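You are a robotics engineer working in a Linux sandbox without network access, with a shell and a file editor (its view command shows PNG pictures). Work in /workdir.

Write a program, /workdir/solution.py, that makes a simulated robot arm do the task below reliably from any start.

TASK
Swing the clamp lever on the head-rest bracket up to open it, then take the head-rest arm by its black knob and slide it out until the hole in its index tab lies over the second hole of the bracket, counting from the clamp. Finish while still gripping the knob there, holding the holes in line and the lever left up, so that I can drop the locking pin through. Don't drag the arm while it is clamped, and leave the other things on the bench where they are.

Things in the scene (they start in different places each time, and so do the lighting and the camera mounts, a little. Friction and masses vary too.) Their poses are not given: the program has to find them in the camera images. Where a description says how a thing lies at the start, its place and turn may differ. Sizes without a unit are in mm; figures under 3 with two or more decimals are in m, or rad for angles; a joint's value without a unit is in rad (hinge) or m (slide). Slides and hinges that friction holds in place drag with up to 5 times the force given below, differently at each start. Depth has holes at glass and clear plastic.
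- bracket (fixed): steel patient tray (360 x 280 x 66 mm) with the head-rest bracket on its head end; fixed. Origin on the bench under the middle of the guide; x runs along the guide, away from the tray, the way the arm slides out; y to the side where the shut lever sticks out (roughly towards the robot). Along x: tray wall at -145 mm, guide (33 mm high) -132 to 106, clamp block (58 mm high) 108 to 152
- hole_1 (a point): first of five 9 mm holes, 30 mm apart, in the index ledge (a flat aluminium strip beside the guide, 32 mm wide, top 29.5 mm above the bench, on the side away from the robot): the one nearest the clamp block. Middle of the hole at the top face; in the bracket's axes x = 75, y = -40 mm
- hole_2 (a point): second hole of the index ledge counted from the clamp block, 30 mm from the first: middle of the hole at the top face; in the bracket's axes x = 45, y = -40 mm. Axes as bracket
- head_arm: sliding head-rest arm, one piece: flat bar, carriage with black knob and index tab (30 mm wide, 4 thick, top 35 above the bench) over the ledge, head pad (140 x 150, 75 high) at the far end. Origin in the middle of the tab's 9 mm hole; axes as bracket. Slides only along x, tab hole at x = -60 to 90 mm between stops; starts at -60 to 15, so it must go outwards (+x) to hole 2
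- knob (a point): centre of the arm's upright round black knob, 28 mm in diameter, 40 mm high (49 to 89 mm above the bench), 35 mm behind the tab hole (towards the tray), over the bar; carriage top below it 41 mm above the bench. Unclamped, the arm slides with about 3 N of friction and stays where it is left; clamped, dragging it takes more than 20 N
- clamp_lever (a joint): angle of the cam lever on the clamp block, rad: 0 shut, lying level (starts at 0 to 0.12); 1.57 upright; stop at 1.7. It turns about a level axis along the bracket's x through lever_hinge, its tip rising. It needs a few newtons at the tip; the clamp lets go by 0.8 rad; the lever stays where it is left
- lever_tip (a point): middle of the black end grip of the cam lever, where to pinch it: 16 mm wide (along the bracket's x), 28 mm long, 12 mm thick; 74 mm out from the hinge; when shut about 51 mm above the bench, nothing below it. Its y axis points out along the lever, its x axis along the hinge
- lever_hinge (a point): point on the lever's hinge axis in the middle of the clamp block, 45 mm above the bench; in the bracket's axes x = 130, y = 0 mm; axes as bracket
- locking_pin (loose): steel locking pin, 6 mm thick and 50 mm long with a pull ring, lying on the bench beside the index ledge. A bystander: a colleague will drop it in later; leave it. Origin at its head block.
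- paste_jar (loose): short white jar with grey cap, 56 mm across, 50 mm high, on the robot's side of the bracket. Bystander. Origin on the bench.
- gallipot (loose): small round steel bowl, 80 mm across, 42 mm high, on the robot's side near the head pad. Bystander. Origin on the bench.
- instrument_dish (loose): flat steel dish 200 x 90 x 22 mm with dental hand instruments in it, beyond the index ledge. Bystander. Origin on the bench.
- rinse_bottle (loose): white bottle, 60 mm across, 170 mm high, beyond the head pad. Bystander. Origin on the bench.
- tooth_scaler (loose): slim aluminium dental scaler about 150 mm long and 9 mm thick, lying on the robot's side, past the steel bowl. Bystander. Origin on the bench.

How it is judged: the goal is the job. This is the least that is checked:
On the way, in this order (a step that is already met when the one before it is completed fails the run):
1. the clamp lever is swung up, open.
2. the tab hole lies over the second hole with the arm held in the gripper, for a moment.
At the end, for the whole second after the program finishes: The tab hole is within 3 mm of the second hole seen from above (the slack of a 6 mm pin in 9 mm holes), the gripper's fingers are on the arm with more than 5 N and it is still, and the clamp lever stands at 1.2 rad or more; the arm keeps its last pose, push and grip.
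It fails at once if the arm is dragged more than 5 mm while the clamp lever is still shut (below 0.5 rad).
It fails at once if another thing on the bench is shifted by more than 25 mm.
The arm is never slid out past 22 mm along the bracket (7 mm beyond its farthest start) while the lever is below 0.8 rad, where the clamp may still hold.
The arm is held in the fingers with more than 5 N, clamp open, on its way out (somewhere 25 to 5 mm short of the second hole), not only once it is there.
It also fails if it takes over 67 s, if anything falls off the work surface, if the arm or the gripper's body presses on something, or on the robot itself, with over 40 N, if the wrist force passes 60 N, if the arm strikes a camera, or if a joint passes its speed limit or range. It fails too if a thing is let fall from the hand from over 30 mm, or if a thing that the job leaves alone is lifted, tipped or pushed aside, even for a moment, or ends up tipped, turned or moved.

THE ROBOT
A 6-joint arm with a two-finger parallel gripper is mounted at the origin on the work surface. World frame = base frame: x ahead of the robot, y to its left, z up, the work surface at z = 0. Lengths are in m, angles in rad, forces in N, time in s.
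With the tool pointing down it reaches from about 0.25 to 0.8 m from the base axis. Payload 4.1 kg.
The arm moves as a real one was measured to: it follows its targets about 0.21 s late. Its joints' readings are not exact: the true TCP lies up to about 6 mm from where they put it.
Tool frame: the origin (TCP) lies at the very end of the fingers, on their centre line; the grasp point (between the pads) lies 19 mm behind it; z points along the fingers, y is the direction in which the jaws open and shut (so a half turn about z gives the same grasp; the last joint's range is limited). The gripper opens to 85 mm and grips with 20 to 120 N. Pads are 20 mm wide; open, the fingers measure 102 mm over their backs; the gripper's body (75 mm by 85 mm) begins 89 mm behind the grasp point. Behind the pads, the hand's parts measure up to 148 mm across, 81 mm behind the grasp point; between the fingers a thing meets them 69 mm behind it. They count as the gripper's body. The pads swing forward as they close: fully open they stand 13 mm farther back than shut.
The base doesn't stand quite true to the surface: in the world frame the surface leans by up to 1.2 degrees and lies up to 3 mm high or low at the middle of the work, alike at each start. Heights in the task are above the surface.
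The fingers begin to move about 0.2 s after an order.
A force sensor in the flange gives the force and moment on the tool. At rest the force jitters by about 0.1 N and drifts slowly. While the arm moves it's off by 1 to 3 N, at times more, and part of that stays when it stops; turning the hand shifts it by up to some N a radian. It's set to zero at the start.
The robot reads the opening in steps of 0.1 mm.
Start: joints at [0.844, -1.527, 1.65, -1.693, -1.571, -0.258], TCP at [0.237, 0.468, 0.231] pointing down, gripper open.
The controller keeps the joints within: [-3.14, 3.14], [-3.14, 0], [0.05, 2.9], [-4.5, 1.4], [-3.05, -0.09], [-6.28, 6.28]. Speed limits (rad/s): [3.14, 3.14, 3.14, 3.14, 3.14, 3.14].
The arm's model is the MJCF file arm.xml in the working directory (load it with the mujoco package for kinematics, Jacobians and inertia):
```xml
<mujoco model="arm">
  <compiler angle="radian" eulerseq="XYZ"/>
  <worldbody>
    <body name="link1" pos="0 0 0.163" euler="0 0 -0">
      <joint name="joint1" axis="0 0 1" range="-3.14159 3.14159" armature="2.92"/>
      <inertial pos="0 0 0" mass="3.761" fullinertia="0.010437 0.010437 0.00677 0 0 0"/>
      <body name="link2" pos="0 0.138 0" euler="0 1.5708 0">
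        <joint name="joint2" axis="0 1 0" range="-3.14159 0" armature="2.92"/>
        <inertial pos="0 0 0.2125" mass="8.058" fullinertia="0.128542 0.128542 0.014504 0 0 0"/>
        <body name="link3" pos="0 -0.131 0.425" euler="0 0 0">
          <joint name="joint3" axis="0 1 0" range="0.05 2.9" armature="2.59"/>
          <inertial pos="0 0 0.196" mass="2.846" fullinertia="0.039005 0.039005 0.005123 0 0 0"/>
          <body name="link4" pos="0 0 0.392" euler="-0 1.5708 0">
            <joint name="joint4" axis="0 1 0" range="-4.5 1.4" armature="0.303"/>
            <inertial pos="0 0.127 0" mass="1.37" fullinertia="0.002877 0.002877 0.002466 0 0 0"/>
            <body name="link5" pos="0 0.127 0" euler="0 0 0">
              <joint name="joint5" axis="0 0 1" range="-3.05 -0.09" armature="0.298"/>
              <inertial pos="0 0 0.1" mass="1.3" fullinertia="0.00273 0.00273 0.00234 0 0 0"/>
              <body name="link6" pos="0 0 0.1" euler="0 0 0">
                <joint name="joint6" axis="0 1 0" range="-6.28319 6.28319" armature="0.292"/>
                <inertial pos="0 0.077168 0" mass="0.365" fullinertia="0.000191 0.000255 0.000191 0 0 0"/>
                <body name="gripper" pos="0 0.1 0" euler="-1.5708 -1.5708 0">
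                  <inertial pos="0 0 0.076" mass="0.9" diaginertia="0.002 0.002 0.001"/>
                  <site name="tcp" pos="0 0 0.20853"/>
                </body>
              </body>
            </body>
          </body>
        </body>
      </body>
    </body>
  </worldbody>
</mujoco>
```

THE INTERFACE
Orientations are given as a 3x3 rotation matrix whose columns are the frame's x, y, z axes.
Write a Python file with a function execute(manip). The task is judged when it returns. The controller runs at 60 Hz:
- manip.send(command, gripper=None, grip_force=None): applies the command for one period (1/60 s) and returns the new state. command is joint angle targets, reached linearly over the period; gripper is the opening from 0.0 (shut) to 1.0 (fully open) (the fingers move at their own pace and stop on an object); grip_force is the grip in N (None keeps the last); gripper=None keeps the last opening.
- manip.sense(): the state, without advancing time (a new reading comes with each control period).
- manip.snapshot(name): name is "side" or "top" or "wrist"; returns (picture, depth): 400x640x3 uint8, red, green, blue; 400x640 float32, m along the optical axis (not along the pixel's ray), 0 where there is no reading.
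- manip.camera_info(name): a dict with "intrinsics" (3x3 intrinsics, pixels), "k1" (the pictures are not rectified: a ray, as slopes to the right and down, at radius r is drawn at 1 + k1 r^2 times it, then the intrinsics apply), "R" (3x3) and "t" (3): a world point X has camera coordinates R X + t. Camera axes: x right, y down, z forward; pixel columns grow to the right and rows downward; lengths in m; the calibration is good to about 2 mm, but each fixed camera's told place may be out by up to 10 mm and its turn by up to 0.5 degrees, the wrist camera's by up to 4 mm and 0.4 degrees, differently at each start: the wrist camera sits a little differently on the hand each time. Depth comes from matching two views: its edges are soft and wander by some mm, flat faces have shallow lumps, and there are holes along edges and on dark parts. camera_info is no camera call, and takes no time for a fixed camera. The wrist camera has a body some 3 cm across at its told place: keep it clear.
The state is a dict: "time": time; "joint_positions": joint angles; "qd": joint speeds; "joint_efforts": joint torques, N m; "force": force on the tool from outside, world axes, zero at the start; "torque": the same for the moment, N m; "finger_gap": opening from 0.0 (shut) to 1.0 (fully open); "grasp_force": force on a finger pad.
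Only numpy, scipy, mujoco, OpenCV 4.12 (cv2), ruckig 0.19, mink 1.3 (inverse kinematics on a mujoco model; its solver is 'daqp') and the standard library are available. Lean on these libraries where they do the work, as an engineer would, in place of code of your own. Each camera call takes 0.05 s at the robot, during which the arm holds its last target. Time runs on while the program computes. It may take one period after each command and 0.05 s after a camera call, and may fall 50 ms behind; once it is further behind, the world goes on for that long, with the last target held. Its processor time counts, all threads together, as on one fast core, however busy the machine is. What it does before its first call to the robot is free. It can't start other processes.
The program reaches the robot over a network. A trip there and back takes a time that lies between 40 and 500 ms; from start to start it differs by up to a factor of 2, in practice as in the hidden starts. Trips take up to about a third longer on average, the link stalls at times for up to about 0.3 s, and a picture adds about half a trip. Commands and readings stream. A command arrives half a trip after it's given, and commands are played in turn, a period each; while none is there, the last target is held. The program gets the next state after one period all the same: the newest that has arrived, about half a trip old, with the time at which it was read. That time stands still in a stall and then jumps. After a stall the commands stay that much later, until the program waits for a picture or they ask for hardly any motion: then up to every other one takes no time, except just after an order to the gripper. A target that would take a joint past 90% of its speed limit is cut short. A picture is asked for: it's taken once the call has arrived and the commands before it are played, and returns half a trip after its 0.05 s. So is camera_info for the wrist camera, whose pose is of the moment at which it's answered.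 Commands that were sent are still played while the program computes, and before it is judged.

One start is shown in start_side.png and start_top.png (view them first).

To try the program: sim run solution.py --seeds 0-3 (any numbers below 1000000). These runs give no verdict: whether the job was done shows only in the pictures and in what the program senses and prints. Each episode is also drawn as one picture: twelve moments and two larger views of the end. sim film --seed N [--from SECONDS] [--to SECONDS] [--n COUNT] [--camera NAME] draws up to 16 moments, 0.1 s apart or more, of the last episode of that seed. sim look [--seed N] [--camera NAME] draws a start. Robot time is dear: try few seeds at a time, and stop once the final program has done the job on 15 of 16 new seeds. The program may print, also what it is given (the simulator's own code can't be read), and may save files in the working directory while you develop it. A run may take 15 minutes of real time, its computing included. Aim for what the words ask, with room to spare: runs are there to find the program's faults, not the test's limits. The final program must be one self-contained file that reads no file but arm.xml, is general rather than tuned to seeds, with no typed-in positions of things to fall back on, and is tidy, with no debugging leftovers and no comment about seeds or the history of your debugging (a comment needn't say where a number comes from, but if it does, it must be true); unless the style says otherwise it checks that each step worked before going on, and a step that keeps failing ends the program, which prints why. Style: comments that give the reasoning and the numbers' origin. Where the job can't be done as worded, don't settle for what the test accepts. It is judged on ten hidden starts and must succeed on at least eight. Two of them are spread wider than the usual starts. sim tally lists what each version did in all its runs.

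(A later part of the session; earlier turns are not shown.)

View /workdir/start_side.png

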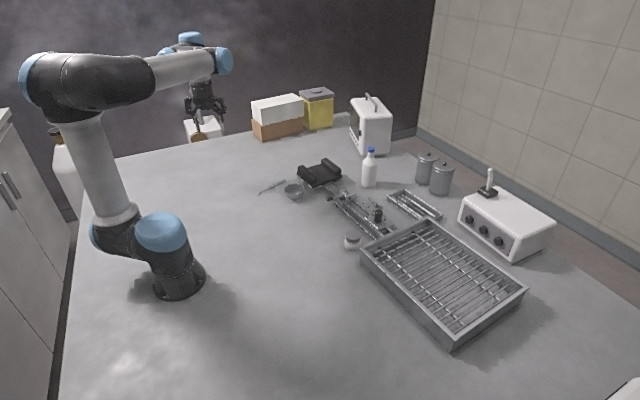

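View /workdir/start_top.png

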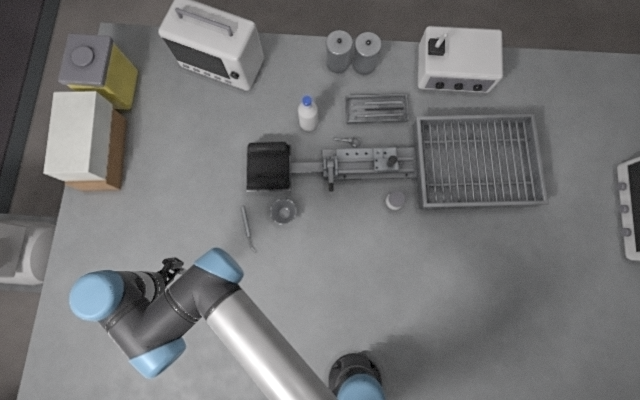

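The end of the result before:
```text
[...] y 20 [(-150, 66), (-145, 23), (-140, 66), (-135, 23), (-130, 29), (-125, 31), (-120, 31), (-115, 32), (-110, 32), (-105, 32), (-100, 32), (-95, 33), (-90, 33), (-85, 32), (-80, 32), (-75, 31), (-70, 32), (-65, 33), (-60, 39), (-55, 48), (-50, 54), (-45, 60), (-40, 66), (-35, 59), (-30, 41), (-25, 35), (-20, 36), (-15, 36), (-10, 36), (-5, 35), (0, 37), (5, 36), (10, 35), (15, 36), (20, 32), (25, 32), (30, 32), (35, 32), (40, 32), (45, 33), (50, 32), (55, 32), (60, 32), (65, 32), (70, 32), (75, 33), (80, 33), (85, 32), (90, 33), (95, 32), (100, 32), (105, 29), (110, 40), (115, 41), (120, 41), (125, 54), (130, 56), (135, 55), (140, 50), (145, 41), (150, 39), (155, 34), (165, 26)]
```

```bash
cd /workdir; cat > solution.py <<'E'
"""Open the head-rest clamp, then slide the arm by its knob until its tab is over hole 2.

1. The top camera finds the bracket roughly; the wrist camera then finds it to about 1 mm.
2. The lever's grip is pinched with the jaws along the hinge and carried round its arc. The
   hand stays upright and the grip pivots between the pads: turning the hand through the full
   quarter turn would fold the wrist against the robot's base or swing it towards the bottle.
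3. Once a picture shows the lever up, the knob is gripped and slid out. The tab is measured
   against the ledge's holes within one picture, so the robot's own errors drop out.

Lengths are in m. Positions are in the bracket's axes unless they are called world.
"""
import cv2
import mink
import mujoco
import numpy as np
from ruckig import InputParameter, Ruckig, Trajectory
from scipy.spatial.transform import Rotation, Slerp

DT = 1 / 60

# Geometry from the task description.
HOLES_X = 0.075 - 0.030 * np.arange(5)
HOLES_Y = -0.040
HOLE_RADIUS = 0.0045
LEDGE_TOP, TAB_TOP, TAB_WIDTH = 0.0295, 0.035, 0.030
KNOB_BEHIND_TAB, KNOB_WIDTH, KNOB_MIDDLE = 0.035, 0.028, 0.069
HINGE = np.array([0.130, 0.0, 0.045])
LEVER_LENGTH, LEVER_WIDTH = 0.074, 0.016
LEVER_RISE = 0.006          # the shut grip's middle (51 mm) lies this far above the hinge
LEVER_TOP = 0.012           # its top face: that plus half of its 12 mm thickness
STROKE = 0.085              # full opening of the jaws
PAD_MIDDLE = 0.019          # the grasp point lies this far behind the TCP

# Height models: boxes (x0, x1, y0, y1, top), later ones drawn over earlier ones. What the task
# description leaves out (base plate, tray rim and rack, widths) is read off depth pictures.
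BRACKET_BOXES = [
    (-0.145, 0.156, -0.061, 0.038, 0.013),    # base plate
    (-0.132, 0.106, -0.024, 0.024, 0.030),    # guide with the bar in it
    (-0.082, 0.110, -0.056, -0.024, 0.0295),  # index ledge
    (0.108, 0.152, -0.031, 0.031, 0.040),     # clamp block, foot
    (0.108, 0.152, -0.015, 0.015, 0.057),     # clamp block, top
    (0.152, 0.200, -0.016, 0.016, 0.025),     # bar beyond the clamp
]
TRAY_BOXES = [(-0.505, -0.145, -0.140, 0.140, 0.060), (-0.493, -0.157, -0.128, 0.128, 0.025)]
# Areas (x0, x1, y0, y1) in which the models are compared. The close one omits the carriage.
WIDE_AREAS = [(-0.530, -0.120, -0.165, 0.165), (-0.145, 0.190, -0.080, 0.070)]
CLOSE_AREAS = [(0.035, 0.180, -0.075, 0.030), (-0.120, 0.035, -0.075, -0.045)]

# Hand upright, jaws along the guide, wrist camera on the ledge's side where it sees the holes.
HAND = np.array([[0.0, -1.0, 0.0], [-1.0, 0.0, 0.0], [0.0, 0.0, -1.0]])
TRAVEL_HEIGHT = 0.230                          # 60 mm over the bottle, the tallest bystander
SURVEY = np.array([0.060, 0.040, 0.120])       # ledge and shut lever in view beside the fingers
OVERVIEW = np.array([0.060, 0.0, 0.160])       # clears the upright lever (133 mm) and sees it

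LEVER_GOAL = 1.55           # upright, with 0.15 rad left before the stop
LEVER_UP = 1.3              # least measured angle that counts as up (1.2 is asked for)
LEVER_GRIP, KNOB_GRIP = 30.0, 50.0
FORCE_LIMIT = 35.0          # over the worst slide friction (15 N), under the wrist's 60 N
ALIGNED = 0.0007            # about a quarter of the pin's 3 mm slack
TRIES = 3


class Failure(Exception):
    """A step did not work; the message says why."""


class Frame:
    """A pose in the world: origin and axes (as columns)."""

    def __init__(self, origin, axes):
        self.origin, self.axes = np.asarray(origin, float), axes

    def world(self, points):
        return self.origin + np.asarray(points) @ self.axes.T

    def local(self, points):
        return (points - self.origin) @ self.axes

    def moved(self, x, y, yaw):
        return Frame(self.world([x, y, 0.0]), self.axes @ Rotation.from_euler("z", yaw).as_matrix())


class View:
    """One picture with its depth as a world point cloud."""

    def __init__(self, picture, depth, info, camera):
        self.grey = cv2.cvtColor(picture, cv2.COLOR_RGB2GRAY).astype(np.float32)
        self.K, self.k1, self.camera = np.asarray(info["intrinsics"], float), info["k1"], camera
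        rows, cols = np.nonzero(depth > 0)
        pixels = np.c_[cols, rows].astype(np.float32)[:, None]
        slopes = cv2.undistortPoints(pixels, self.K, np.array([self.k1, 0, 0, 0]))[:, 0]
        self.cloud = camera.world(np.c_[slopes, np.ones(len(rows))] * depth[rows, cols, None])

    def sample(self, points):
        """Brightness at a grid of world points."""
        seen = self.camera.local(points)
        slopes = seen[..., :2] / seen[..., 2:]
        slopes *= 1 + self.k1 * (slopes ** 2).sum(-1, keepdims=True)
        pixels = slopes * self.K.diagonal()[:2] + self.K[:2, 2]
        return cv2.remap(self.grey, pixels.astype(np.float32), None, cv2.INTER_LINEAR)


def camera_frame(info):
    axes = np.asarray(info["R"]).T
    return Frame(-axes @ info["t"], axes)


# ---------------------------------------------------------------- seeing

def inside(x, y, area):
    return (x > area[0]) & (x < area[1]) & (y > area[2]) & (y < area[3])


def level(view, frame, area):
    """Lay the frame onto the bench, which is the commonest height within the area."""
    points = frame.local(view.cloud[::5])
    points = points[inside(points[:, 0], points[:, 1], area) & (abs(points[:, 2]) < 0.04)]
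    if len(points) < 500:
        raise Failure("the bench is not in the depth picture")
    terms = np.c_[points[:, :2], np.ones(len(points))]
    plane = np.array([0.0, 0.0, np.percentile(points[:, 2], 30)])
    for band in (0.015, 0.008, 0.005, 0.003, 0.003):    # narrows until the 13 mm plate is out
        near = abs(points[:, 2] - terms @ plane) < band
        plane = np.linalg.lstsq(terms[near], points[near, 2], rcond=None)[0]
    lean = Rotation.from_rotvec([plane[1], -plane[0], 0.0]).as_matrix()
    return Frame(frame.world([0.0, 0.0, plane[2]]), frame.axes @ lean)


def match_heights(view, frame, boxes, areas, cell, reach, yaws):
    """Move the frame by up to reach, and by one of the yaws, to where the height model fits best."""
    limits = np.array(areas)
    low, high = limits[:, [0, 2]].min(0), limits[:, [1, 3]].max(0)
    size, margin = np.round((high - low) / cell).astype(int), round(reach / cell)
    x, y = low[:, None, None] + (np.indices(size) + 0.5) * cell
    model = np.zeros(size, np.float32)
    for box in boxes:
        model[inside(x, y, box)] = box[4]
    model = cv2.GaussianBlur(model, (0, 0), 1.0)
    mask = np.any([inside(x, y, area) for area in areas], axis=0).astype(np.float32)
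    model = (model - np.average(model, weights=mask)) * mask
    model /= np.linalg.norm(model)

    points = frame.local(view.cloud)
    points = points[(abs(points[:, 2]) < 0.1) & (np.hypot(*points[:, :2].T) < 1.0)]
    shape = size + 2 * margin
    best = (-1.0, frame)
    for yaw in yaws:
        turned = points[:, :2] @ Rotation.from_euler("z", yaw).as_matrix()[:2, :2]
        cells = np.floor((turned - low) / cell).astype(int) + margin
        kept = ((cells >= 0) & (cells < shape)).all(1)
        index = np.ravel_multi_index(cells[kept].T, shape)
        # Blurring sums and counts alike fills the small holes of the depth picture.
        total, count = (cv2.GaussianBlur(np.bincount(index, w, shape.prod()).reshape(shape), (0, 0), 0.9)
                        for w in (points[kept, 2], np.ones(len(index))))
        heights = (total / (count + 1e-9)).astype(np.float32)
        # Normalised correlation; 5 mm of spread is the least assumed, so bare bench scores low.
        mean, square = (cv2.matchTemplate(h, mask, cv2.TM_CCORR) / mask.sum() for h in (heights, heights ** 2))
        spread = np.sqrt(np.maximum(square - mean ** 2, 0.005 ** 2) * mask.sum())
        _, score, _, (col, row) = cv2.minMaxLoc(cv2.matchTemplate(heights, model, cv2.TM_CCORR) / spread)
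        if score > best[0]:
            best = (score, frame.moved(0, 0, yaw).moved((row - margin) * cell, (col - margin) * cell, 0))
    if best[0] < 0.45:
        raise Failure(f"nothing in view has the bracket's shape (correlation {best[0]:.2f})")
    return best[1]


def find_hole(view, bracket, x, height):
    """Middle (x, y) of a dark 9 mm disc within 5 mm of x on the row of holes, or None."""
    cell = 0.0002
    offsets = np.moveaxis(np.mgrid[-60:61, -60:61], 0, -1) * cell
    grid = np.dstack([offsets + [x, HOLES_Y], np.full(offsets.shape[:2], height)])
    disc = np.linalg.norm(offsets[25:-25, 25:-25], axis=-1) > HOLE_RADIUS
    disc = cv2.GaussianBlur(disc.astype(np.float32), (0, 0), 2.0)
    scores = cv2.matchTemplate(view.sample(bracket.world(grid)), disc, cv2.TM_CCOEFF_NORMED)
    _, score, _, (col, row) = cv2.minMaxLoc(scores)
    return grid[row + 35, col + 35, :2] if score > 0.7 else None


def find_tab(view, bracket):
    """x of the tab's middle: the 30 mm stretch of the ledge that stands 5.5 mm higher."""
    x, y, z = bracket.local(view.cloud).T
    beside_holes = (abs(abs(y - HOLES_Y) - 0.009) < 0.003) & (abs(z - LEDGE_TOP) < 0.010)
    x, z = x[beside_holes], z[beside_holes]
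    places, steps = np.arange(-0.066, 0.075, 0.0002), []
    for place in places:
        # Compare 6 mm inside with 6 mm outside both edges: lumps and lean then cancel.
        beyond = abs(x - place) - TAB_WIDTH / 2
        on, off = z[(beyond > -0.006) & (beyond < 0)], z[(beyond > 0) & (beyond < 0.006)]
        steps.append(on.mean() - off.mean() if min(len(on), len(off)) > 30 else 0.0)
    if max(steps) < 0.003:
        raise Failure("the index tab is not seen on the ledge")
    return places[np.argmax(steps)]


def fit_holes(view, bracket):
    """Refine the bracket's pose with the holes that the tab leaves uncovered."""
    tab = find_tab(view, bracket)
    free = HOLES_X[abs(HOLES_X - tab) > TAB_WIDTH / 2 + HOLE_RADIUS]
    pairs = [(x, hole) for x in free if (hole := find_hole(view, bracket, x, LEDGE_TOP)) is not None]
    if len(pairs) < 2:
        raise Failure("fewer than two holes of the ledge are seen")
    wanted, seen = (np.array(column) for column in zip(*pairs))
    if np.ptp(seen[:, 0] - wanted) > 0.002:
        raise Failure("the holes seen are not 30 mm apart")
    # A row shorter than 60 mm tells the turn no better than the height model did.
    yaw = np.arctan(np.polyfit(*seen.T, 1)[0]) if np.ptp(wanted) > 0.05 else 0.0
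    return bracket.moved(*seen.mean(0), yaw).moved(-wanted.mean(), -HOLES_Y, 0)


def find_lever(view, bracket):
    """The lever's angle, from the points of its top face outside the clamp block."""
    x, y, z = (bracket.local(view.cloud) - HINGE).T
    radius, bearing = np.hypot(y, z), np.arctan2(z, y)
    on = (abs(x) < 0.006) & (radius > 0.045) & (radius < 0.092) & (bearing > -0.05) & (bearing < 2.0)
    if on.sum() < 30:
        raise Failure("the clamp lever is not seen")
    return np.median(bearing[on] - np.arcsin(LEVER_TOP / radius[on]))


def lever_pinch(angle):
    """Where the TCP must be for the pads' middle to lie on the lever's grip."""
    grip = Rotation.from_euler("x", angle).apply([0.0, LEVER_LENGTH, LEVER_RISE])
    return HINGE + grip - [0.0, 0.0, PAD_MIDDLE]


# ---------------------------------------------------------------- the robot

class Robot:
    """Smooth hand paths, the gripper, and wrist pictures placed by the arm's kinematics."""

    def __init__(self, manip):
        model = mujoco.MjModel.from_xml_path("arm.xml")
        self.manip = manip
        self.solver = mink.Configuration(model)
        self.limits = [mink.ConfigurationLimit(model)]
        self.task = mink.FrameTask("tcp", "site", position_cost=1.0, orientation_cost=0.3)
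        self.state = manip.sense()
        self.target = np.array(self.state["joint_positions"])
        # The camera's place on the hand is asked for once; that saves a network trip per picture.
        self.lens = manip.camera_info("wrist")
        camera, hand = camera_frame(self.lens), self.hand(self.target)
        self.mount = Frame(hand.local(camera.origin), hand.axes.T @ camera.axes)

    def hand(self, joints):
        self.solver.update(np.asarray(joints))
        pose = self.solver.get_transform_frame_to_world("tcp", "site")
        return Frame(pose.translation(), pose.rotation().as_matrix())

    def joints_for(self, position, axes):
        self.solver.update(self.target)
        self.task.set_target(mink.SE3.from_rotation_and_translation(mink.SO3.from_matrix(axes), position))
        for _ in range(2):      # enough, as the last target is only a period away
            step = mink.solve_ik(self.solver, [self.task], 1.0, "daqp", damping=1e-8, limits=self.limits)
            self.solver.integrate_inplace(step, 1.0)
        if np.linalg.norm(self.task.compute_error(self.solver)) > 0.001:
            raise Failure("a pose on the way is out of the arm's reach")
        return self.solver.q

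    def send(self, **gripper):
        self.state = self.manip.send(self.target, **gripper)

    def follow(self, pose_at, length, speed):
        """Run along pose_at(0..1), giving up if the force changes by more than FORCE_LIMIT."""
        plan, trajectory = InputParameter(1), Trajectory(1)
        plan.target_position = [length]
        plan.max_velocity, plan.max_acceleration, plan.max_jerk = [speed], [3 * speed], [15 * speed]
        Ruckig(1).calculate(plan, trajectory)
        rest = np.array(self.state["force"])
        for time in np.arange(DT, trajectory.duration + DT, DT):
            share = trajectory.at_time(min(time, trajectory.duration))[0][0] / length
            self.target = self.joints_for(*pose_at(np.clip(share, 0.0, 1.0)))
            self.send()
            if np.linalg.norm(self.state["force"] - rest) > FORCE_LIMIT:
                # The targets run ahead of the arm: go back to where it was felt to be.
                self.back_to(np.array(self.state["joint_positions"]))
                raise Failure(f"the hand met more than {FORCE_LIMIT:.0f} N")

    def back_to(self, joints):
        for self.target in np.linspace(self.target, joints, 15):
            self.send()

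    def move(self, bracket, point, speed):
        """Go straight to a point of the bracket's frame, turning the hand to HAND on the way."""
        start, goal = self.hand(self.target), bracket.world(point)
        turns = Rotation.from_matrix([start.axes, bracket.axes @ HAND])
        turn = Slerp([0, 1], turns)
        # A radian of turn is given the time of 0.3 m of travel.
        length = max(np.linalg.norm(goal - start.origin), 0.3 * (turns[0].inv() * turns[1]).magnitude(), 1e-4)
        self.follow(lambda s: (start.origin + s * (goal - start.origin), turn(s).as_matrix()), length, speed)

    def wait_for(self, done, what):
        """Hold until done(state) has been true for 0.15 s of the readings' own time."""
        since = None
        for _ in range(round(4.0 / DT)):    # far longer than a trip, a stall and the fingers' stroke
            self.send()
            if not done(self.state):
                since = None
            elif since is None:
                since = self.state["time"]
            elif self.state["time"] - since >= 0.15:
                return
        raise Failure(what)

    def settle(self):
        self.wait_for(lambda s: abs(s["joint_positions"] - self.target).max() < 0.001 and abs(s["qd"]).max() < 0.01,
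                      "the arm does not come to rest at its target")

    def set_gap(self, gap):
        self.send(gripper=gap / STROKE)
        self.wait_for(lambda s: abs(s["finger_gap"] * STROKE - gap) < 0.002, "the fingers do not reach their opening")

    def grip(self, width, force, name):
        self.send(gripper=0.0, grip_force=force)
        self.wait_for(lambda s: self.holds(width, force / 2), f"the fingers did not close on the {name}")

    def holds(self, width, force):
        return abs(self.state["finger_gap"] * STROKE - width) < 0.004 and self.state["grasp_force"] > force

    def look(self):
        self.settle()
        hand = self.hand(self.state["joint_positions"])
        camera = Frame(hand.world(self.mount.origin), hand.axes @ self.mount.axes)
        return View(*self.manip.snapshot("wrist"), self.lens, camera)

    def centre_camera(self):
        """Correct the mount along the jaws: the shut pads must be seen on the hand's centre line.

        The told place may be 4 mm out, and a pinch that far off centre would load the lever sideways.
        """
        x, y, z = self.hand(self.target).local(self.look().cloud).T
        # The pads' flanks, which face the camera, over the last 26 mm but for the soft tip.
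        pads = (abs(x - 0.008) < 0.007) & (abs(y) < 0.016) & (z > -0.026) & (z < -0.004)
        if pads.sum() < 100 or abs(np.median(y[pads])) > 0.007:
            raise Failure("the wrist camera does not see the shut fingers where they should be")
        self.mount.origin[1] -= np.median(y[pads])


# ---------------------------------------------------------------- the job

def attempt(step, *args):
    """Run a step, again if it fails; its last failure is passed on."""
    for _ in range(TRIES - 1):
        try:
            return step(*args)
        except Failure as failure:
            print(f"{step.__name__}: {failure}; trying again")
    return step(*args)


def locate_from_above(manip):
    info = manip.camera_info("top")
    view = View(*manip.snapshot("top"), info, camera_frame(info))
    # Search the middle of the arm's reach. The lever points roughly at the robot, so the
    # bracket's x is roughly the world's y.
    ahead = Frame([0.525, 0.0, 0.0], np.eye(3)).moved(0, 0, np.pi / 2)
    bench = level(view, ahead, (-0.5, 0.5, -0.3, 0.3))
    return match_heights(view, bench, TRAY_BOXES + BRACKET_BOXES, WIDE_AREAS, 0.005, 0.3,
                         np.radians(np.arange(-50, 51, 2)))


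def survey(robot, rough):
    """From close by: the bracket's pose, the tab's x and the lever's angle."""
    view = robot.look()
    bench = level(view, rough, (-0.12, 0.20, -0.14, 0.14))
    bracket = match_heights(view, bench, BRACKET_BOXES, CLOSE_AREAS, 0.0015, 0.035, np.radians(np.arange(-5, 5.1, 1)))
    bracket = fit_holes(view, bracket)
    return bracket, find_tab(view, bracket), find_lever(view, bracket)


def swing_lever(robot, bracket, angle):
    """Pinch the lever where it stands, carry it upright, let go and rise clear of it."""
    pinch = lever_pinch(angle)
    robot.send(gripper=0.040 / STROKE)      # 12 mm of room each side, yet clear of the head pad
    robot.move(bracket, [*pinch[:2], pinch[2] + 0.060], 0.20)
    robot.set_gap(0.040)
    robot.move(bracket, pinch, 0.08)
    robot.settle()
    try:
        robot.grip(LEVER_WIDTH, LEVER_GRIP, "lever")
        sweep = LEVER_GOAL - angle
        robot.follow(lambda s: (bracket.world(lever_pinch(angle + s * sweep)), bracket.axes @ HAND),
                     abs(sweep) * LEVER_LENGTH, 0.03)
        robot.settle()
    except Failure as failure:
        print(f"swing_lever: {failure}")    # the next picture tells how far it got
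    robot.set_gap(0.040)
    x, y, _ = bracket.local(robot.hand(robot.target).origin)
    robot.move(bracket, [x, y, OVERVIEW[2]], 0.12)


def open_clamp(robot, bracket, angle):
    """Swing the lever until it is seen up; returns the bracket's pose and the tab's x as seen then."""
    for _ in range(TRIES):
        swing_lever(robot, bracket, angle)
        robot.move(bracket, OVERVIEW, 0.20)
        bracket, tab, angle = attempt(survey, robot, bracket)
        print(f"lever seen at {angle:.2f} rad")
        if angle >= LEVER_UP:
            return bracket, tab
    raise Failure("the clamp lever does not come up")


def knob_grasp(tab):
    """TCP on the knob, 4 mm above the centred grasp so the fingertips clear the carriage by 13 mm."""
    return np.array([tab - KNOB_BEHIND_TAB, 0.0, KNOB_MIDDLE - PAD_MIDDLE + 0.004])


def take_knob(robot, bracket, tab):
    grasp = knob_grasp(tab)
    robot.set_gap(0.050)        # 11 mm of room each side, yet clear of the tray at the inner stop
    robot.move(bracket, [*grasp[:2], 0.120], 0.20)
    robot.move(bracket, grasp, 0.08)
    robot.settle()
    robot.grip(KNOB_WIDTH, KNOB_GRIP, "knob")


def measure_miss(robot, bracket):
    """How far the tab's hole lies beyond hole 2, and whether the way through both looks clear."""
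    view = robot.look()
    bracket = fit_holes(view, level(view, bracket, (-0.12, 0.20, -0.14, 0.14)))
    # Over solid ledge the tab's hole is bright; it is a dark disc only with a hole beneath.
    through = find_hole(view, bracket, HOLES_X[1], (LEDGE_TOP + TAB_TOP) / 2)
    return find_tab(view, bracket) - HOLES_X[1], through is not None


def slide_to_hole(robot, bracket):
    """Slide out to hole 2, then take out what flex and the grasp's offset have left."""
    aim = HOLES_X[1]
    for speed in (0.04, 0.01, 0.01, 0.01, 0.01):
        robot.move(bracket, knob_grasp(aim), speed)
        miss, clear = attempt(measure_miss, robot, bracket)
        print(f"tab {1000 * miss:+.1f} mm from hole 2, way through {'clear' if clear else 'not seen'}")
        if not robot.holds(KNOB_WIDTH, KNOB_GRIP / 2):
            raise Failure("the knob slipped from the fingers")
        if abs(miss) <= ALIGNED and clear:
            return
        aim -= miss
    raise Failure("the tab's hole does not line up with hole 2")


def execute(manip):
    cv2.setNumThreads(1)
    robot = Robot(manip)
    try:
        rough = attempt(locate_from_above, manip)
        robot.send(gripper=0.0, grip_force=LEVER_GRIP)
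        robot.move(rough, [*SURVEY[:2], TRAVEL_HEIGHT], 0.35)
        robot.move(rough, SURVEY, 0.20)
        attempt(robot.centre_camera)
        bracket, tab, angle = attempt(survey, robot, rough)
        print(f"start: tab at {1000 * tab:.1f} mm, lever at {angle:.2f} rad")
        bracket, tab = open_clamp(robot, bracket, angle)
        attempt(take_knob, robot, bracket, tab)
        slide_to_hole(robot, bracket)
        print("done: lever up, holes in line, knob held")
    except Failure as failure:
        print(f"stopped: {failure}")
E
cat > wrap.txt <<'E'


import pickle as _pk, time as _tm
_exec=execute
class _Rec:
    def __init__(s,m): s.m=m; s.log=[]; s.snaps=[]; s.info={}
    def send(s,q,**k):
        r=s.m.send(q,**k); s.log.append((np.array(q),k,r)); return r
    def sense(s): return s.m.sense()
    def camera_info(s,n):
        s.info[n]=s.m.camera_info(n); return s.info[n]
    def snapshot(s,n):
        r=s.m.snapshot(n); s.snaps.append((n,r,len(s.log))); return r
_views=[]
_V=View.__init__
def _vi(s,p,d,i,c): _V(s,p,d,i,c); _views.append((p,d,i,c.origin.copy(),c.axes.copy()))
View.__init__=_vi
_fh=fit_holes; _fr=[]
def fit_holes(v,b):
    r=_fh(v,b); _fr.append((len(_views)-1,r.origin,r.axes)); return r
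def execute(m):
    r=_Rec(m)
    try:
        _exec(r)
        for _ in range(60): r.send(r.log[-1][0])
        r.snapshot('wrist')
    finally: _pk.dump((r.log,r.snaps,_views,_fr),open(f'/workdir/rec/r_{_tm.time():.2f}.pkl','wb'))
E
cat > off.py <<'E'
from solution import *
import solution as S, pickle,glob,time
for f in sorted(glob.glob('rec/g_*')):
    rec,o,B=pickle.load(open(f,'rb'))
    class M:
        def camera_info(s,n): return rec[0][3]
        def snapshot(s,n): return rec[0][1:3]
    t=time.time(); r=locate_from_above(M()); print(r.origin,np.degrees(np.arctan2(r.axes[1,0],r.axes[0,0])),time.time()-t)
    for n,p,d,i,s,q in rec[1:]:
        class R:
            def look(s): return View(p,d,i,camera_frame(i))
        t=time.time()
        try: b,tab,a=survey(R(),r); print(b.origin.round(4),np.degrees(np.arctan2(b.axes[1,0],b.axes[0,0])).round(2),round(tab,4),round(a,3),round(time.time()-t,2))
        except Failure as e: print(e)
E
python off.py
```

```text
[ 0.55168412 -0.06255352 -0.01093558] 96.00051141262551 1.1279139518737793
[ 0.5497 -0.0629  0.0023] 96.13 -0.0366 0.02 0.42
[ 0.55   -0.0632  0.0023] 96.24 -0.037 0.006 0.38
[ 0.55   -0.0631  0.0023] 96.24 -0.0372 0.027 0.39
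[ 0.55   -0.0632  0.0023] 96.24 -0.037 0.024 0.4
[ 0.5509 -0.0619  0.0024] 96.24 -0.0366 0.034 0.41
fewer than two holes of the ledge are seen
[ 0.4781631  -0.01518184  0.00567707] 84.00514073091941 1.0676755905151367
[ 0.4709 -0.0094  0.0051] 85.13 0.0008 0.082 0.36
[ 0.4712 -0.0101  0.0046] 85.23 0.0008 0.062 0.38
[ 0.4712 -0.0101  0.0046] 85.23 0.0008 0.081 0.37
[ 0.4712 -0.0101  0.0046] 85.23 0.0006 0.084 0.38
[ 0.4717 -0.0085  0.0042] 85.23 0.0004 0.088 0.38
[ 0.4704 -0.0102  0.0047] 85.31 0.0004 0.079 0.4
```

```bash
cd /workdir; cat > go.sh <<'E'
cat solution.py wrap.txt > dev.py; mkdir -p old; mv rec/r_* old/ 2>/dev/null; sim run dev.py --seeds $1
E
cat > tr.py <<'E'
import pickle,glob,sys,numpy as np,mujoco
np.set_printoptions(precision=1,suppress=True,linewidth=200)
m=mujoco.MjModel.from_xml_path('arm.xml');d=mujoco.MjData(m)
def fk(q): d.qpos[:]=q; mujoco.mj_kinematics(m,d); return d.site_xpos[0].copy()
f=sorted(glob.glob('rec/r_*'))[int(sys.argv[1])]
log,sn,vs,fr=pickle.load(open(f,'rb')); _,o,B=fr[0]
for i in range(240,len(log),int(sys.argv[2])):
    q,k,s=log[i]; print(f"{s['time']:.2f}",(fk(q)-o)@B*1000,(fk(s['joint_positions'])-o)@B*1000,'F',s['force']@B,f"gap {s['finger_gap']*85:.1f} g {s['grasp_force']:.0f}")
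E
sh go.sh 0; python tr.py 0 20
```

```text
seed 0: ran (41.4 s, 0.91 s of it while the program computed)
  peaks (forces smoothed over 0.04 s; joint_speed as a share of its limit): {'wrist_N': 20.06, 'joint_speed': 0.26}
  printed:
    start: tab at 1.4 mm, lever at 0.08 rad
    swing_lever: the arm does not come to rest at its target
    lever seen at 1.43 rad
    measure_miss: the arm does not come to rest at its target; trying again
    measure_miss: the arm does not come to rest at its target; trying again
    stopped: the arm does not come to rest at its target
seed 0 drawn, picture: /workdir/pics/film_4_0.png
1 run
5.48 [ 56.9  31.9 120.4] [ 54.4  30.4 121.2] F [-3.3 -4.3  0. ] gap 0.0 g 0
5.82 [ 94.7  53.3 108.8] [ 60.2  33.7 119.4] F [-4.3 -4.8  0.3] gap 32.0 g 0
6.16 [128.6  72.5  98.4] [ 98.2  54.9 107.8] F [-3.5 -3.8  0.2] gap 40.0 g 0
6.48 [130.   73.3  98. ] [126.4  71.1  99.1] F [-3.5 -3.7 -0.1] gap 40.0 g 0
6.82 [130.   73.3  92. ] [129.8  73.2  98. ] F [-3.4 -4.3 -0.2] gap 40.0 g 0
7.16 [130.   73.3  67.3] [130.   73.2  89.6] F [-2.8 -4.3  1.4] gap 40.0 g 0
7.47 [130.   73.3  43.2] [130.   73.1  67. ] F [-3.1 -4.3  0.1] gap 40.0 g 0
7.82 [130.   73.3  38. ] [130.   73.3  44. ] F [-3.  -4.4 -0.1] gap 40.0 g 0
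8.14 [130.   73.3  38. ] [130.   73.3  38.3] F [-3.4 -4.3  0.5] gap 40.0 g 0
8.48 [130.   73.3  38. ] [130.   73.3  38. ] F [-3.4 -4.3  0.4] gap 40.0 g 0
8.82 [130.   73.3  38. ] [130.   73.3  38. ] F [-4.4 -0.4  6.2] gap 14.5 g 25
9.14 [130.   73.2  38.3] [130.   73.3  38. ] F [-3.5 -2.5  3. ] gap 14.2 g 32
9.45 [130.   71.8  44.9] [129.9  73.3  38.5] F [-3.4 -6.8 -5.7] gap 14.2 g 31
9.81 [130.   68.6  54.4] [129.9  72.1  44. ] F [ -3.7  -9.6 -12. ] gap 14.2 g 30
10.15 [130.   64.2  63.3] [129.9  69.2  53.1] F [ -2.7  -7.8 -12. ] gap 14.2 g 30
10.49 [130.   58.5  71.7] [129.9  65.   62.2] F [ -3.8  -4.5 -10.5] gap 14.2 g 30
10.82 [130.   51.9  79.1] [129.9  59.9  70.2] F [-4.4 -0.4 -7.7] gap 14.2 g 30
11.15 [130.   44.2  85.6] [129.9  53.5  77.7] F [-4.7  4.  -4.4] gap 14.2 g 31
11.48 [130.   35.8  91. ] [129.9  46.1  84.4] F [-5.1  7.5  0.3] gap 14.2 g 31
11.82 [130.   26.7  95.3] [129.9  37.4  90.3] F [-5.8  8.8  5.9] gap 14.2 g 32
12.15 [130.   17.1  98.2] [129.9  28.4  94.7] F [-6.2  8.5  8.8] gap 14.2 g 33
12.48 [130.    7.2  99.9] [129.8  18.5  98. ] F [-6.2  8.2 12.5] gap 14.2 g 33
12.82 [130.   -2.1 100.2] [129.8   8.3 100.1] F [-6.9  6.9 14.8] gap 14.2 g 34
13.13 [130.   -4.5 100.1] [129.7  -0.8 100.9] F [-7.2  5.3 17.8] gap 14.2 g 35
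13.47 [130.   -4.5 100.1] [129.7  -4.3 100.9] F [-7.2  4.8 17.2] gap 14.2 g 35
13.82 [130.   -4.5 100.1] [129.7  -4.5 100.9] F [-7.5  4.7 17.7] gap 14.2 g 35
14.13 [130.   -4.5 100.1] [129.7  -4.5 100.9] F [-7.4  4.8 17.6] gap 14.2 g 35
14.47 [130.   -4.5 100.1] [129.7  -4.5 100.9] F [-7.5  5.  17.7] gap 14.2 g 35
14.82 [130.   -4.5 100.1] [129.7  -4.5 100.9] F [-7.5  5.1 17.5] gap 14.2 g 35
15.14 [130.   -4.5 100.1] [129.7  -4.5 100.9] F [-7.3  5.1 17.5] gap 14.2 g 35
15.49 [130.   -4.5 100.1] [129.7  -4.5 100.9] F [-7.5  5.  17.4] gap 14.2 g 35
15.82 [130.   -4.5 100.1] [129.7  -4.5 100.9] F [-7.6  5.1 17.9] gap 14.2 g 35
16.14 [130.   -4.5 100.1] [129.7  -4.5 100.9] F [-7.4  4.9 17.7] gap 14.2 g 35
16.48 [130.   -4.5 100.1] [129.7  -4.5 100.9] F [-7.7  4.9 17.6] gap 14.2 g 35
16.82 [130.   -4.5 100.1] [129.7  -4.5 100.9] F [-7.4  4.9 17.6] gap 14.2 g 35
17.16 [130.   -4.5 100.1] [129.7  -4.5 100.9] F [-7.6  5.2 17.7] gap 14.2 g 35
17.47 [130.   -4.5 100.1] [129.7  -4.5 100.9] F [-7.9  0.9  5.4] gap 15.6 g 9
17.82 [130.   -4.5 100.1] [130.   -4.5 100.1] F [-3.8 -3.3 -0.3] gap 40.0 g 0
18.13 [130.   -4.5 113.5] [130.   -4.4 100.5] F [-3.6 -3.5 -0.4] gap 40.0 g 0
18.48 [130.   -4.5 149. ] [130.   -4.5 115.8] F [-3.4 -4.5 -1. ] gap 40.0 g 0
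18.81 [130.   -4.5 160. ] [130.   -4.6 142.5] F [-2.4 -4.6  0. ] gap 40.0 g 0
19.15 [115.1  -3.5 160. ] [129.8  -4.5 158.6] F [-3.4 -4.5 -0.3] gap 40.0 g 0
19.48 [ 68.9  -0.6 160. ] [112.   -3.4 159.9] F [-2.7 -3.7 -0.4] gap 40.0 g 0
19.81 [ 60.  -0. 160.] [ 72.   -1.  160.1] F [-3.8 -4.4 -0.5] gap 40.0 g 0
20.15 [ 60.  -0. 160.] [ 60.6  -0.1 160. ] F [-3.2 -4.5  0.2] gap 40.0 g 0
20.79 [ 60.  -0. 160.] [ 60.   0. 160.] F [-3.2 -4.4 -0.3] gap 40.0 g 0
21.14 [ 60.  -0. 160.] [ 60.  -0. 160.] F [-2.9 -4.1  0.1] gap 50.0 g 0
21.48 [ 51.4  -0.  156.4] [ 60.   0. 160.] F [-2.8 -4.2  0.1] gap 50.0 g 0
21.82 [ -0.4  -0.3 134.4] [ 46.1  -0.2 154.2] F [-2.  -5.   0.5] gap 50.0 g 0
22.14 [-33.3  -0.4 120.5] [ -1.5  -0.7 133.9] F [-3.  -4.9 -0.2] gap 50.0 g 0
22.48 [-34.   -0.4 118.1] [-30.2  -0.4 121.8] F [-3.2 -4.5 -0.1] gap 50.0 g 0
22.81 [-34.1  -0.4  97.5] [-33.8  -0.4 119.2] F [-3.1 -4.   0.2] gap 50.0 g 0
23.13 [-34.1  -0.4  70.9] [-34.1  -0.5 104.3] F [-3.1 -4.4  0.6] gap 50.0 g 0
23.48 [-34.1  -0.4  54.8] [-34.1  -0.5  78. ] F [-3.8 -4.3  0.2] gap 50.0 g 0
23.81 [-34.1  -0.4  54.2] [-34.1  -0.4  58.1] F [-3.2 -4.5 -0. ] gap 50.0 g 0
24.06 [-34.1  -0.4  54.2] [-34.1  -0.4  54.6] F [-3.4 -4.2 -0.3] gap 50.0 g 0
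24.47 [-34.1  -0.4  54.2] [-34.1  -0.4  54.2] F [-3.4 -4.4  0.1] gap 50.0 g 0
24.81 [-34.1  -0.4  54.2] [-34.1  -0.4  54.2] F [-3.5 -4.1 -0. ] gap 50.0 g 0
25.14 [-34.1  -0.4  54.2] [-34.2  -0.5  54.6] F [-3.3  0.8 10.5] gap 25.2 g 51
25.48 [-31.9  -0.4  54.2] [-34.2  -0.5  54.6] F [-3.   0.7 10.2] gap 25.2 g 51
25.78 [-20.1  -0.4  54.2] [-31.6  -0.5  54.6] F [-5.8  0.3  9.5] gap 25.2 g 51
26.14 [-6.7 -0.3 54.2] [-23.6  -0.6  54.6] F [-6.8 -1.5  7.4] gap 25.2 g 51
26.47 [ 6.1 -0.3 54.2] [-13.3  -0.7  54.6] F [-6.7 -3.6  5.8] gap 25.2 g 51
26.81 [10.3 -0.3 54.2] [ 0.1 -0.8 54.6] F [-6.8 -5.5  3. ] gap 25.2 g 51
27.15 [10.3 -0.3 54.2] [ 8.8 -0.9 54.5] F [-6.3 -7.8  1.5] gap 25.2 g 51
27.47 [10.3 -0.3 54.2] [ 9.9 -0.9 54.5] F [-6.1 -7.8  1.4] gap 25.2 g 51
27.81 [10.3 -0.3 54.2] [ 9.9 -0.9 54.5] F [-6.  -8.2  1.5] gap 25.2 g 51
28.14 [10.3 -0.3 54.2] [ 9.9 -0.9 54.5] F [-6.  -7.9  1.2] gap 25.2 g 51
28.42 [10.3 -0.3 54.2] [ 9.9 -0.9 54.5] F [-5.8 -7.5  1.7] gap 25.2 g 51
28.80 [10.3 -0.3 54.2] [ 9.9 -0.9 54.5] F [-6.1 -8.   1.3] gap 25.2 g 51
29.14 [10.3 -0.3 54.2] [ 9.9 -0.9 54.5] F [-6.2 -8.1  1.5] gap 25.2 g 51
29.47 [10.3 -0.3 54.2] [ 9.9 -0.9 54.5] F [-5.9 -7.8  1.8] gap 25.2 g 51
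29.81 [10.3 -0.3 54.2] [ 9.9 -0.9 54.5] F [-5.9 -7.9  1.6] gap 25.2 g 51
30.13 [10.3 -0.3 54.2] [ 9.9 -0.9 54.5] F [-6.2 -7.7  1.2] gap 25.2 g 51
30.47 [10.3 -0.3 54.2] [ 9.9 -0.9 54.5] F [-5.9 -7.9  1.3] gap 25.2 g 51
30.81 [10.3 -0.3 54.2] [ 9.9 -0.9 54.5] F [-6.  -7.5  1.7] gap 25.2 g 51
31.14 [10.3 -0.3 54.2] [ 9.9 -0.9 54.5] F [-5.9 -7.9  1.4] gap 25.2 g 51
31.48 [10.3 -0.3 54.2] [ 9.9 -0.9 54.5] F [-6.  -8.   1.5] gap 25.2 g 50
31.80 [10.3 -0.3 54.2] [ 9.9 -0.9 54.5] F [-6.4 -7.8  1.7] gap 25.2 g 50
32.12 [10.3 -0.3 54.2] [ 9.9 -0.9 54.5] F [-5.9 -7.7  1.5] gap 25.2 g 50
32.47 [10.3 -0.3 54.2] [ 9.9 -0.9 54.5] F [-6.4 -7.9  1.6] gap 25.2 g 50
32.81 [10.3 -0.3 54.2] [ 9.9 -0.9 54.5] F [-5.8 -7.9  1.4] gap 25.2 g 50
33.15 [10.3 -0.3 54.2] [ 9.9 -0.9 54.5] F [-6.1 -8.   1.7] gap 25.2 g 50
33.48 [10.3 -0.3 54.2] [ 9.9 -0.9 54.5] F [-5.9 -7.9  1.5] gap 25.2 g 50
33.78 [10.3 -0.3 54.2] [ 9.9 -0.9 54.5] F [-6.  -7.8  1.2] gap 25.2 g 50
34.14 [10.3 -0.3 54.2] [ 9.9 -0.9 54.5] F [-6.4 -7.9  1.6] gap 25.2 g 50
34.39 [10.3 -0.3 54.2] [ 9.9 -0.9 54.5] F [-6.1 -7.7  1.7] gap 25.2 g 50
34.81 [10.3 -0.3 54.2] [ 9.9 -0.9 54.5] F [-6.1 -8.2  1.4] gap 25.2 g 50
35.14 [10.3 -0.3 54.2] [ 9.9 -0.9 54.5] F [-5.8 -7.9  1.4] gap 25.2 g 50
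35.48 [10.3 -0.3 54.2] [ 9.9 -0.9 54.5] F [-5.8 -7.5  1.3] gap 25.2 g 50
35.81 [10.3 -0.3 54.2] [ 9.9 -0.9 54.5] F [-5.9 -8.1  1.6] gap 25.2 g 50
36.14 [10.3 -0.3 54.2] [ 9.9 -0.9 54.5] F [-6.  -7.9  1.3] gap 25.2 g 50
36.48 [10.3 -0.3 54.2] [ 9.9 -0.9 54.5] F [-6.1 -8.2  1.5] gap 25.2 g 50
36.81 [10.3 -0.3 54.2] [ 9.9 -0.9 54.5] F [-6.3 -7.9  1.5] gap 25.2 g 50
37.15 [10.3 -0.3 54.2] [ 9.9 -0.9 54.5] F [-6.3 -7.8  1.7] gap 25.2 g 50
37.48 [10.3 -0.3 54.2] [ 9.9 -0.9 54.5] F [-6.  -8.1  1.5] gap 25.2 g 50
37.80 [10.3 -0.3 54.2] [ 9.9 -0.9 54.5] F [-6.  -7.8  1.4] gap 25.2 g 50
38.14 [10.3 -0.3 54.2] [ 9.9 -0.9 54.5] F [-6.2 -7.6  1.5] gap 25.2 g 50
38.48 [10.3 -0.3 54.2] [ 9.9 -0.9 54.5] F [-6.2 -8.   1.7] gap 25.2 g 50
38.80 [10.3 -0.3 54.2] [ 9.9 -0.9 54.5] F [-6.1 -7.9  1.7] gap 25.2 g 50
39.14 [10.3 -0.3 54.2] [ 9.9 -0.9 54.5] F [-5.9 -8.   1.8] gap 25.2 g 50
39.48 [10.3 -0.3 54.2] [ 9.9 -0.9 54.5] F [-5.9 -7.9  1.8] gap 25.2 g 50
39.81 [10.3 -0.3 54.2] [ 9.9 -0.9 54.5] F [-6.2 -8.   1.4] gap 25.2 g 50
```

View /workdir/pics/film_4_0.png

```bash
cd /workdir; python -c "
import pickle,glob,cv2,numpy as np
log,sn,vs,fr=pickle.load(open(sorted(glob.glob('rec/r_*'))[0],'rb'))
cv2.imwrite('a.png',np.vstack([cv2.resize(s[1][0][...,::-1],None,fx=1.7,fy=1.7,interpolation=cv2.INTER_CUBIC) for s in sn[-2:]]))
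for i in (900,-1): print(log[i][0]-log[i][2]['joint_positions'],log[i][2]['qd'])
print(np.abs([l[2]['qd'] for l in log[-300:]]).max(0))"
```

View /workdir/a.png

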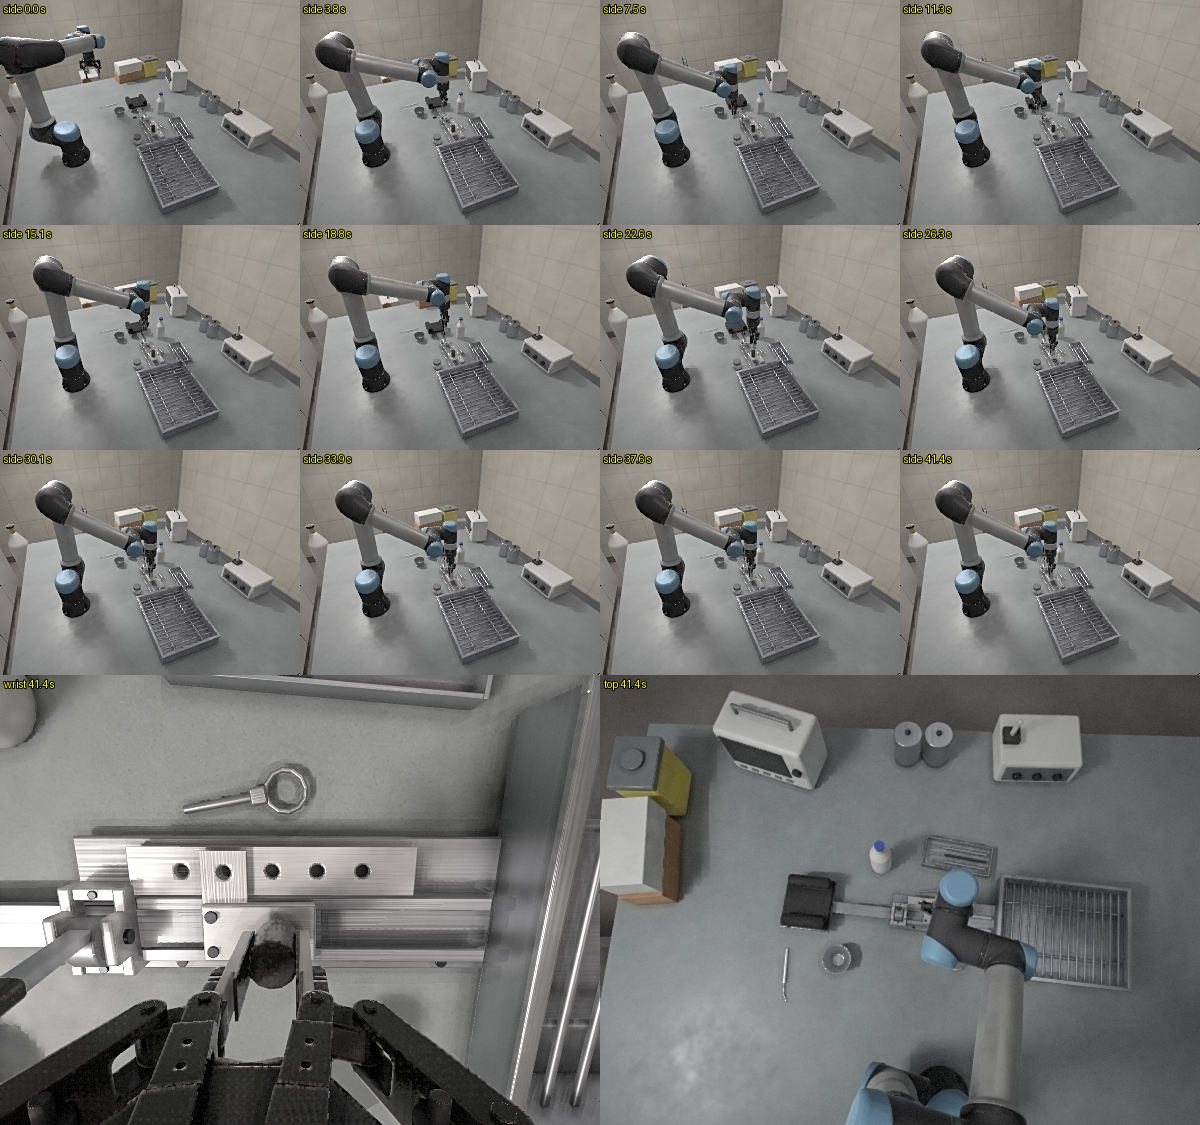

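```text
[ 7.90128460e-05  1.30090812e-03  5.88932298e-04 -1.01516106e-03
  8.47112806e-04 -4.18079891e-05] [ 0.00075813 -0.00170532  0.00103323  0.0005307   0.00155399 -0.00017053]
[ 2.30765560e-04  1.78106974e-04  4.43248836e-04  1.06133273e-03
  6.38850265e-04 -2.41740069e-05] [ 0.00182274  0.00074549  0.00164077 -0.00087884  0.00188117  0.00064755]
[0.00472282 0.00448803 0.0047277  0.00439326 0.00504407 0.00453347]
```

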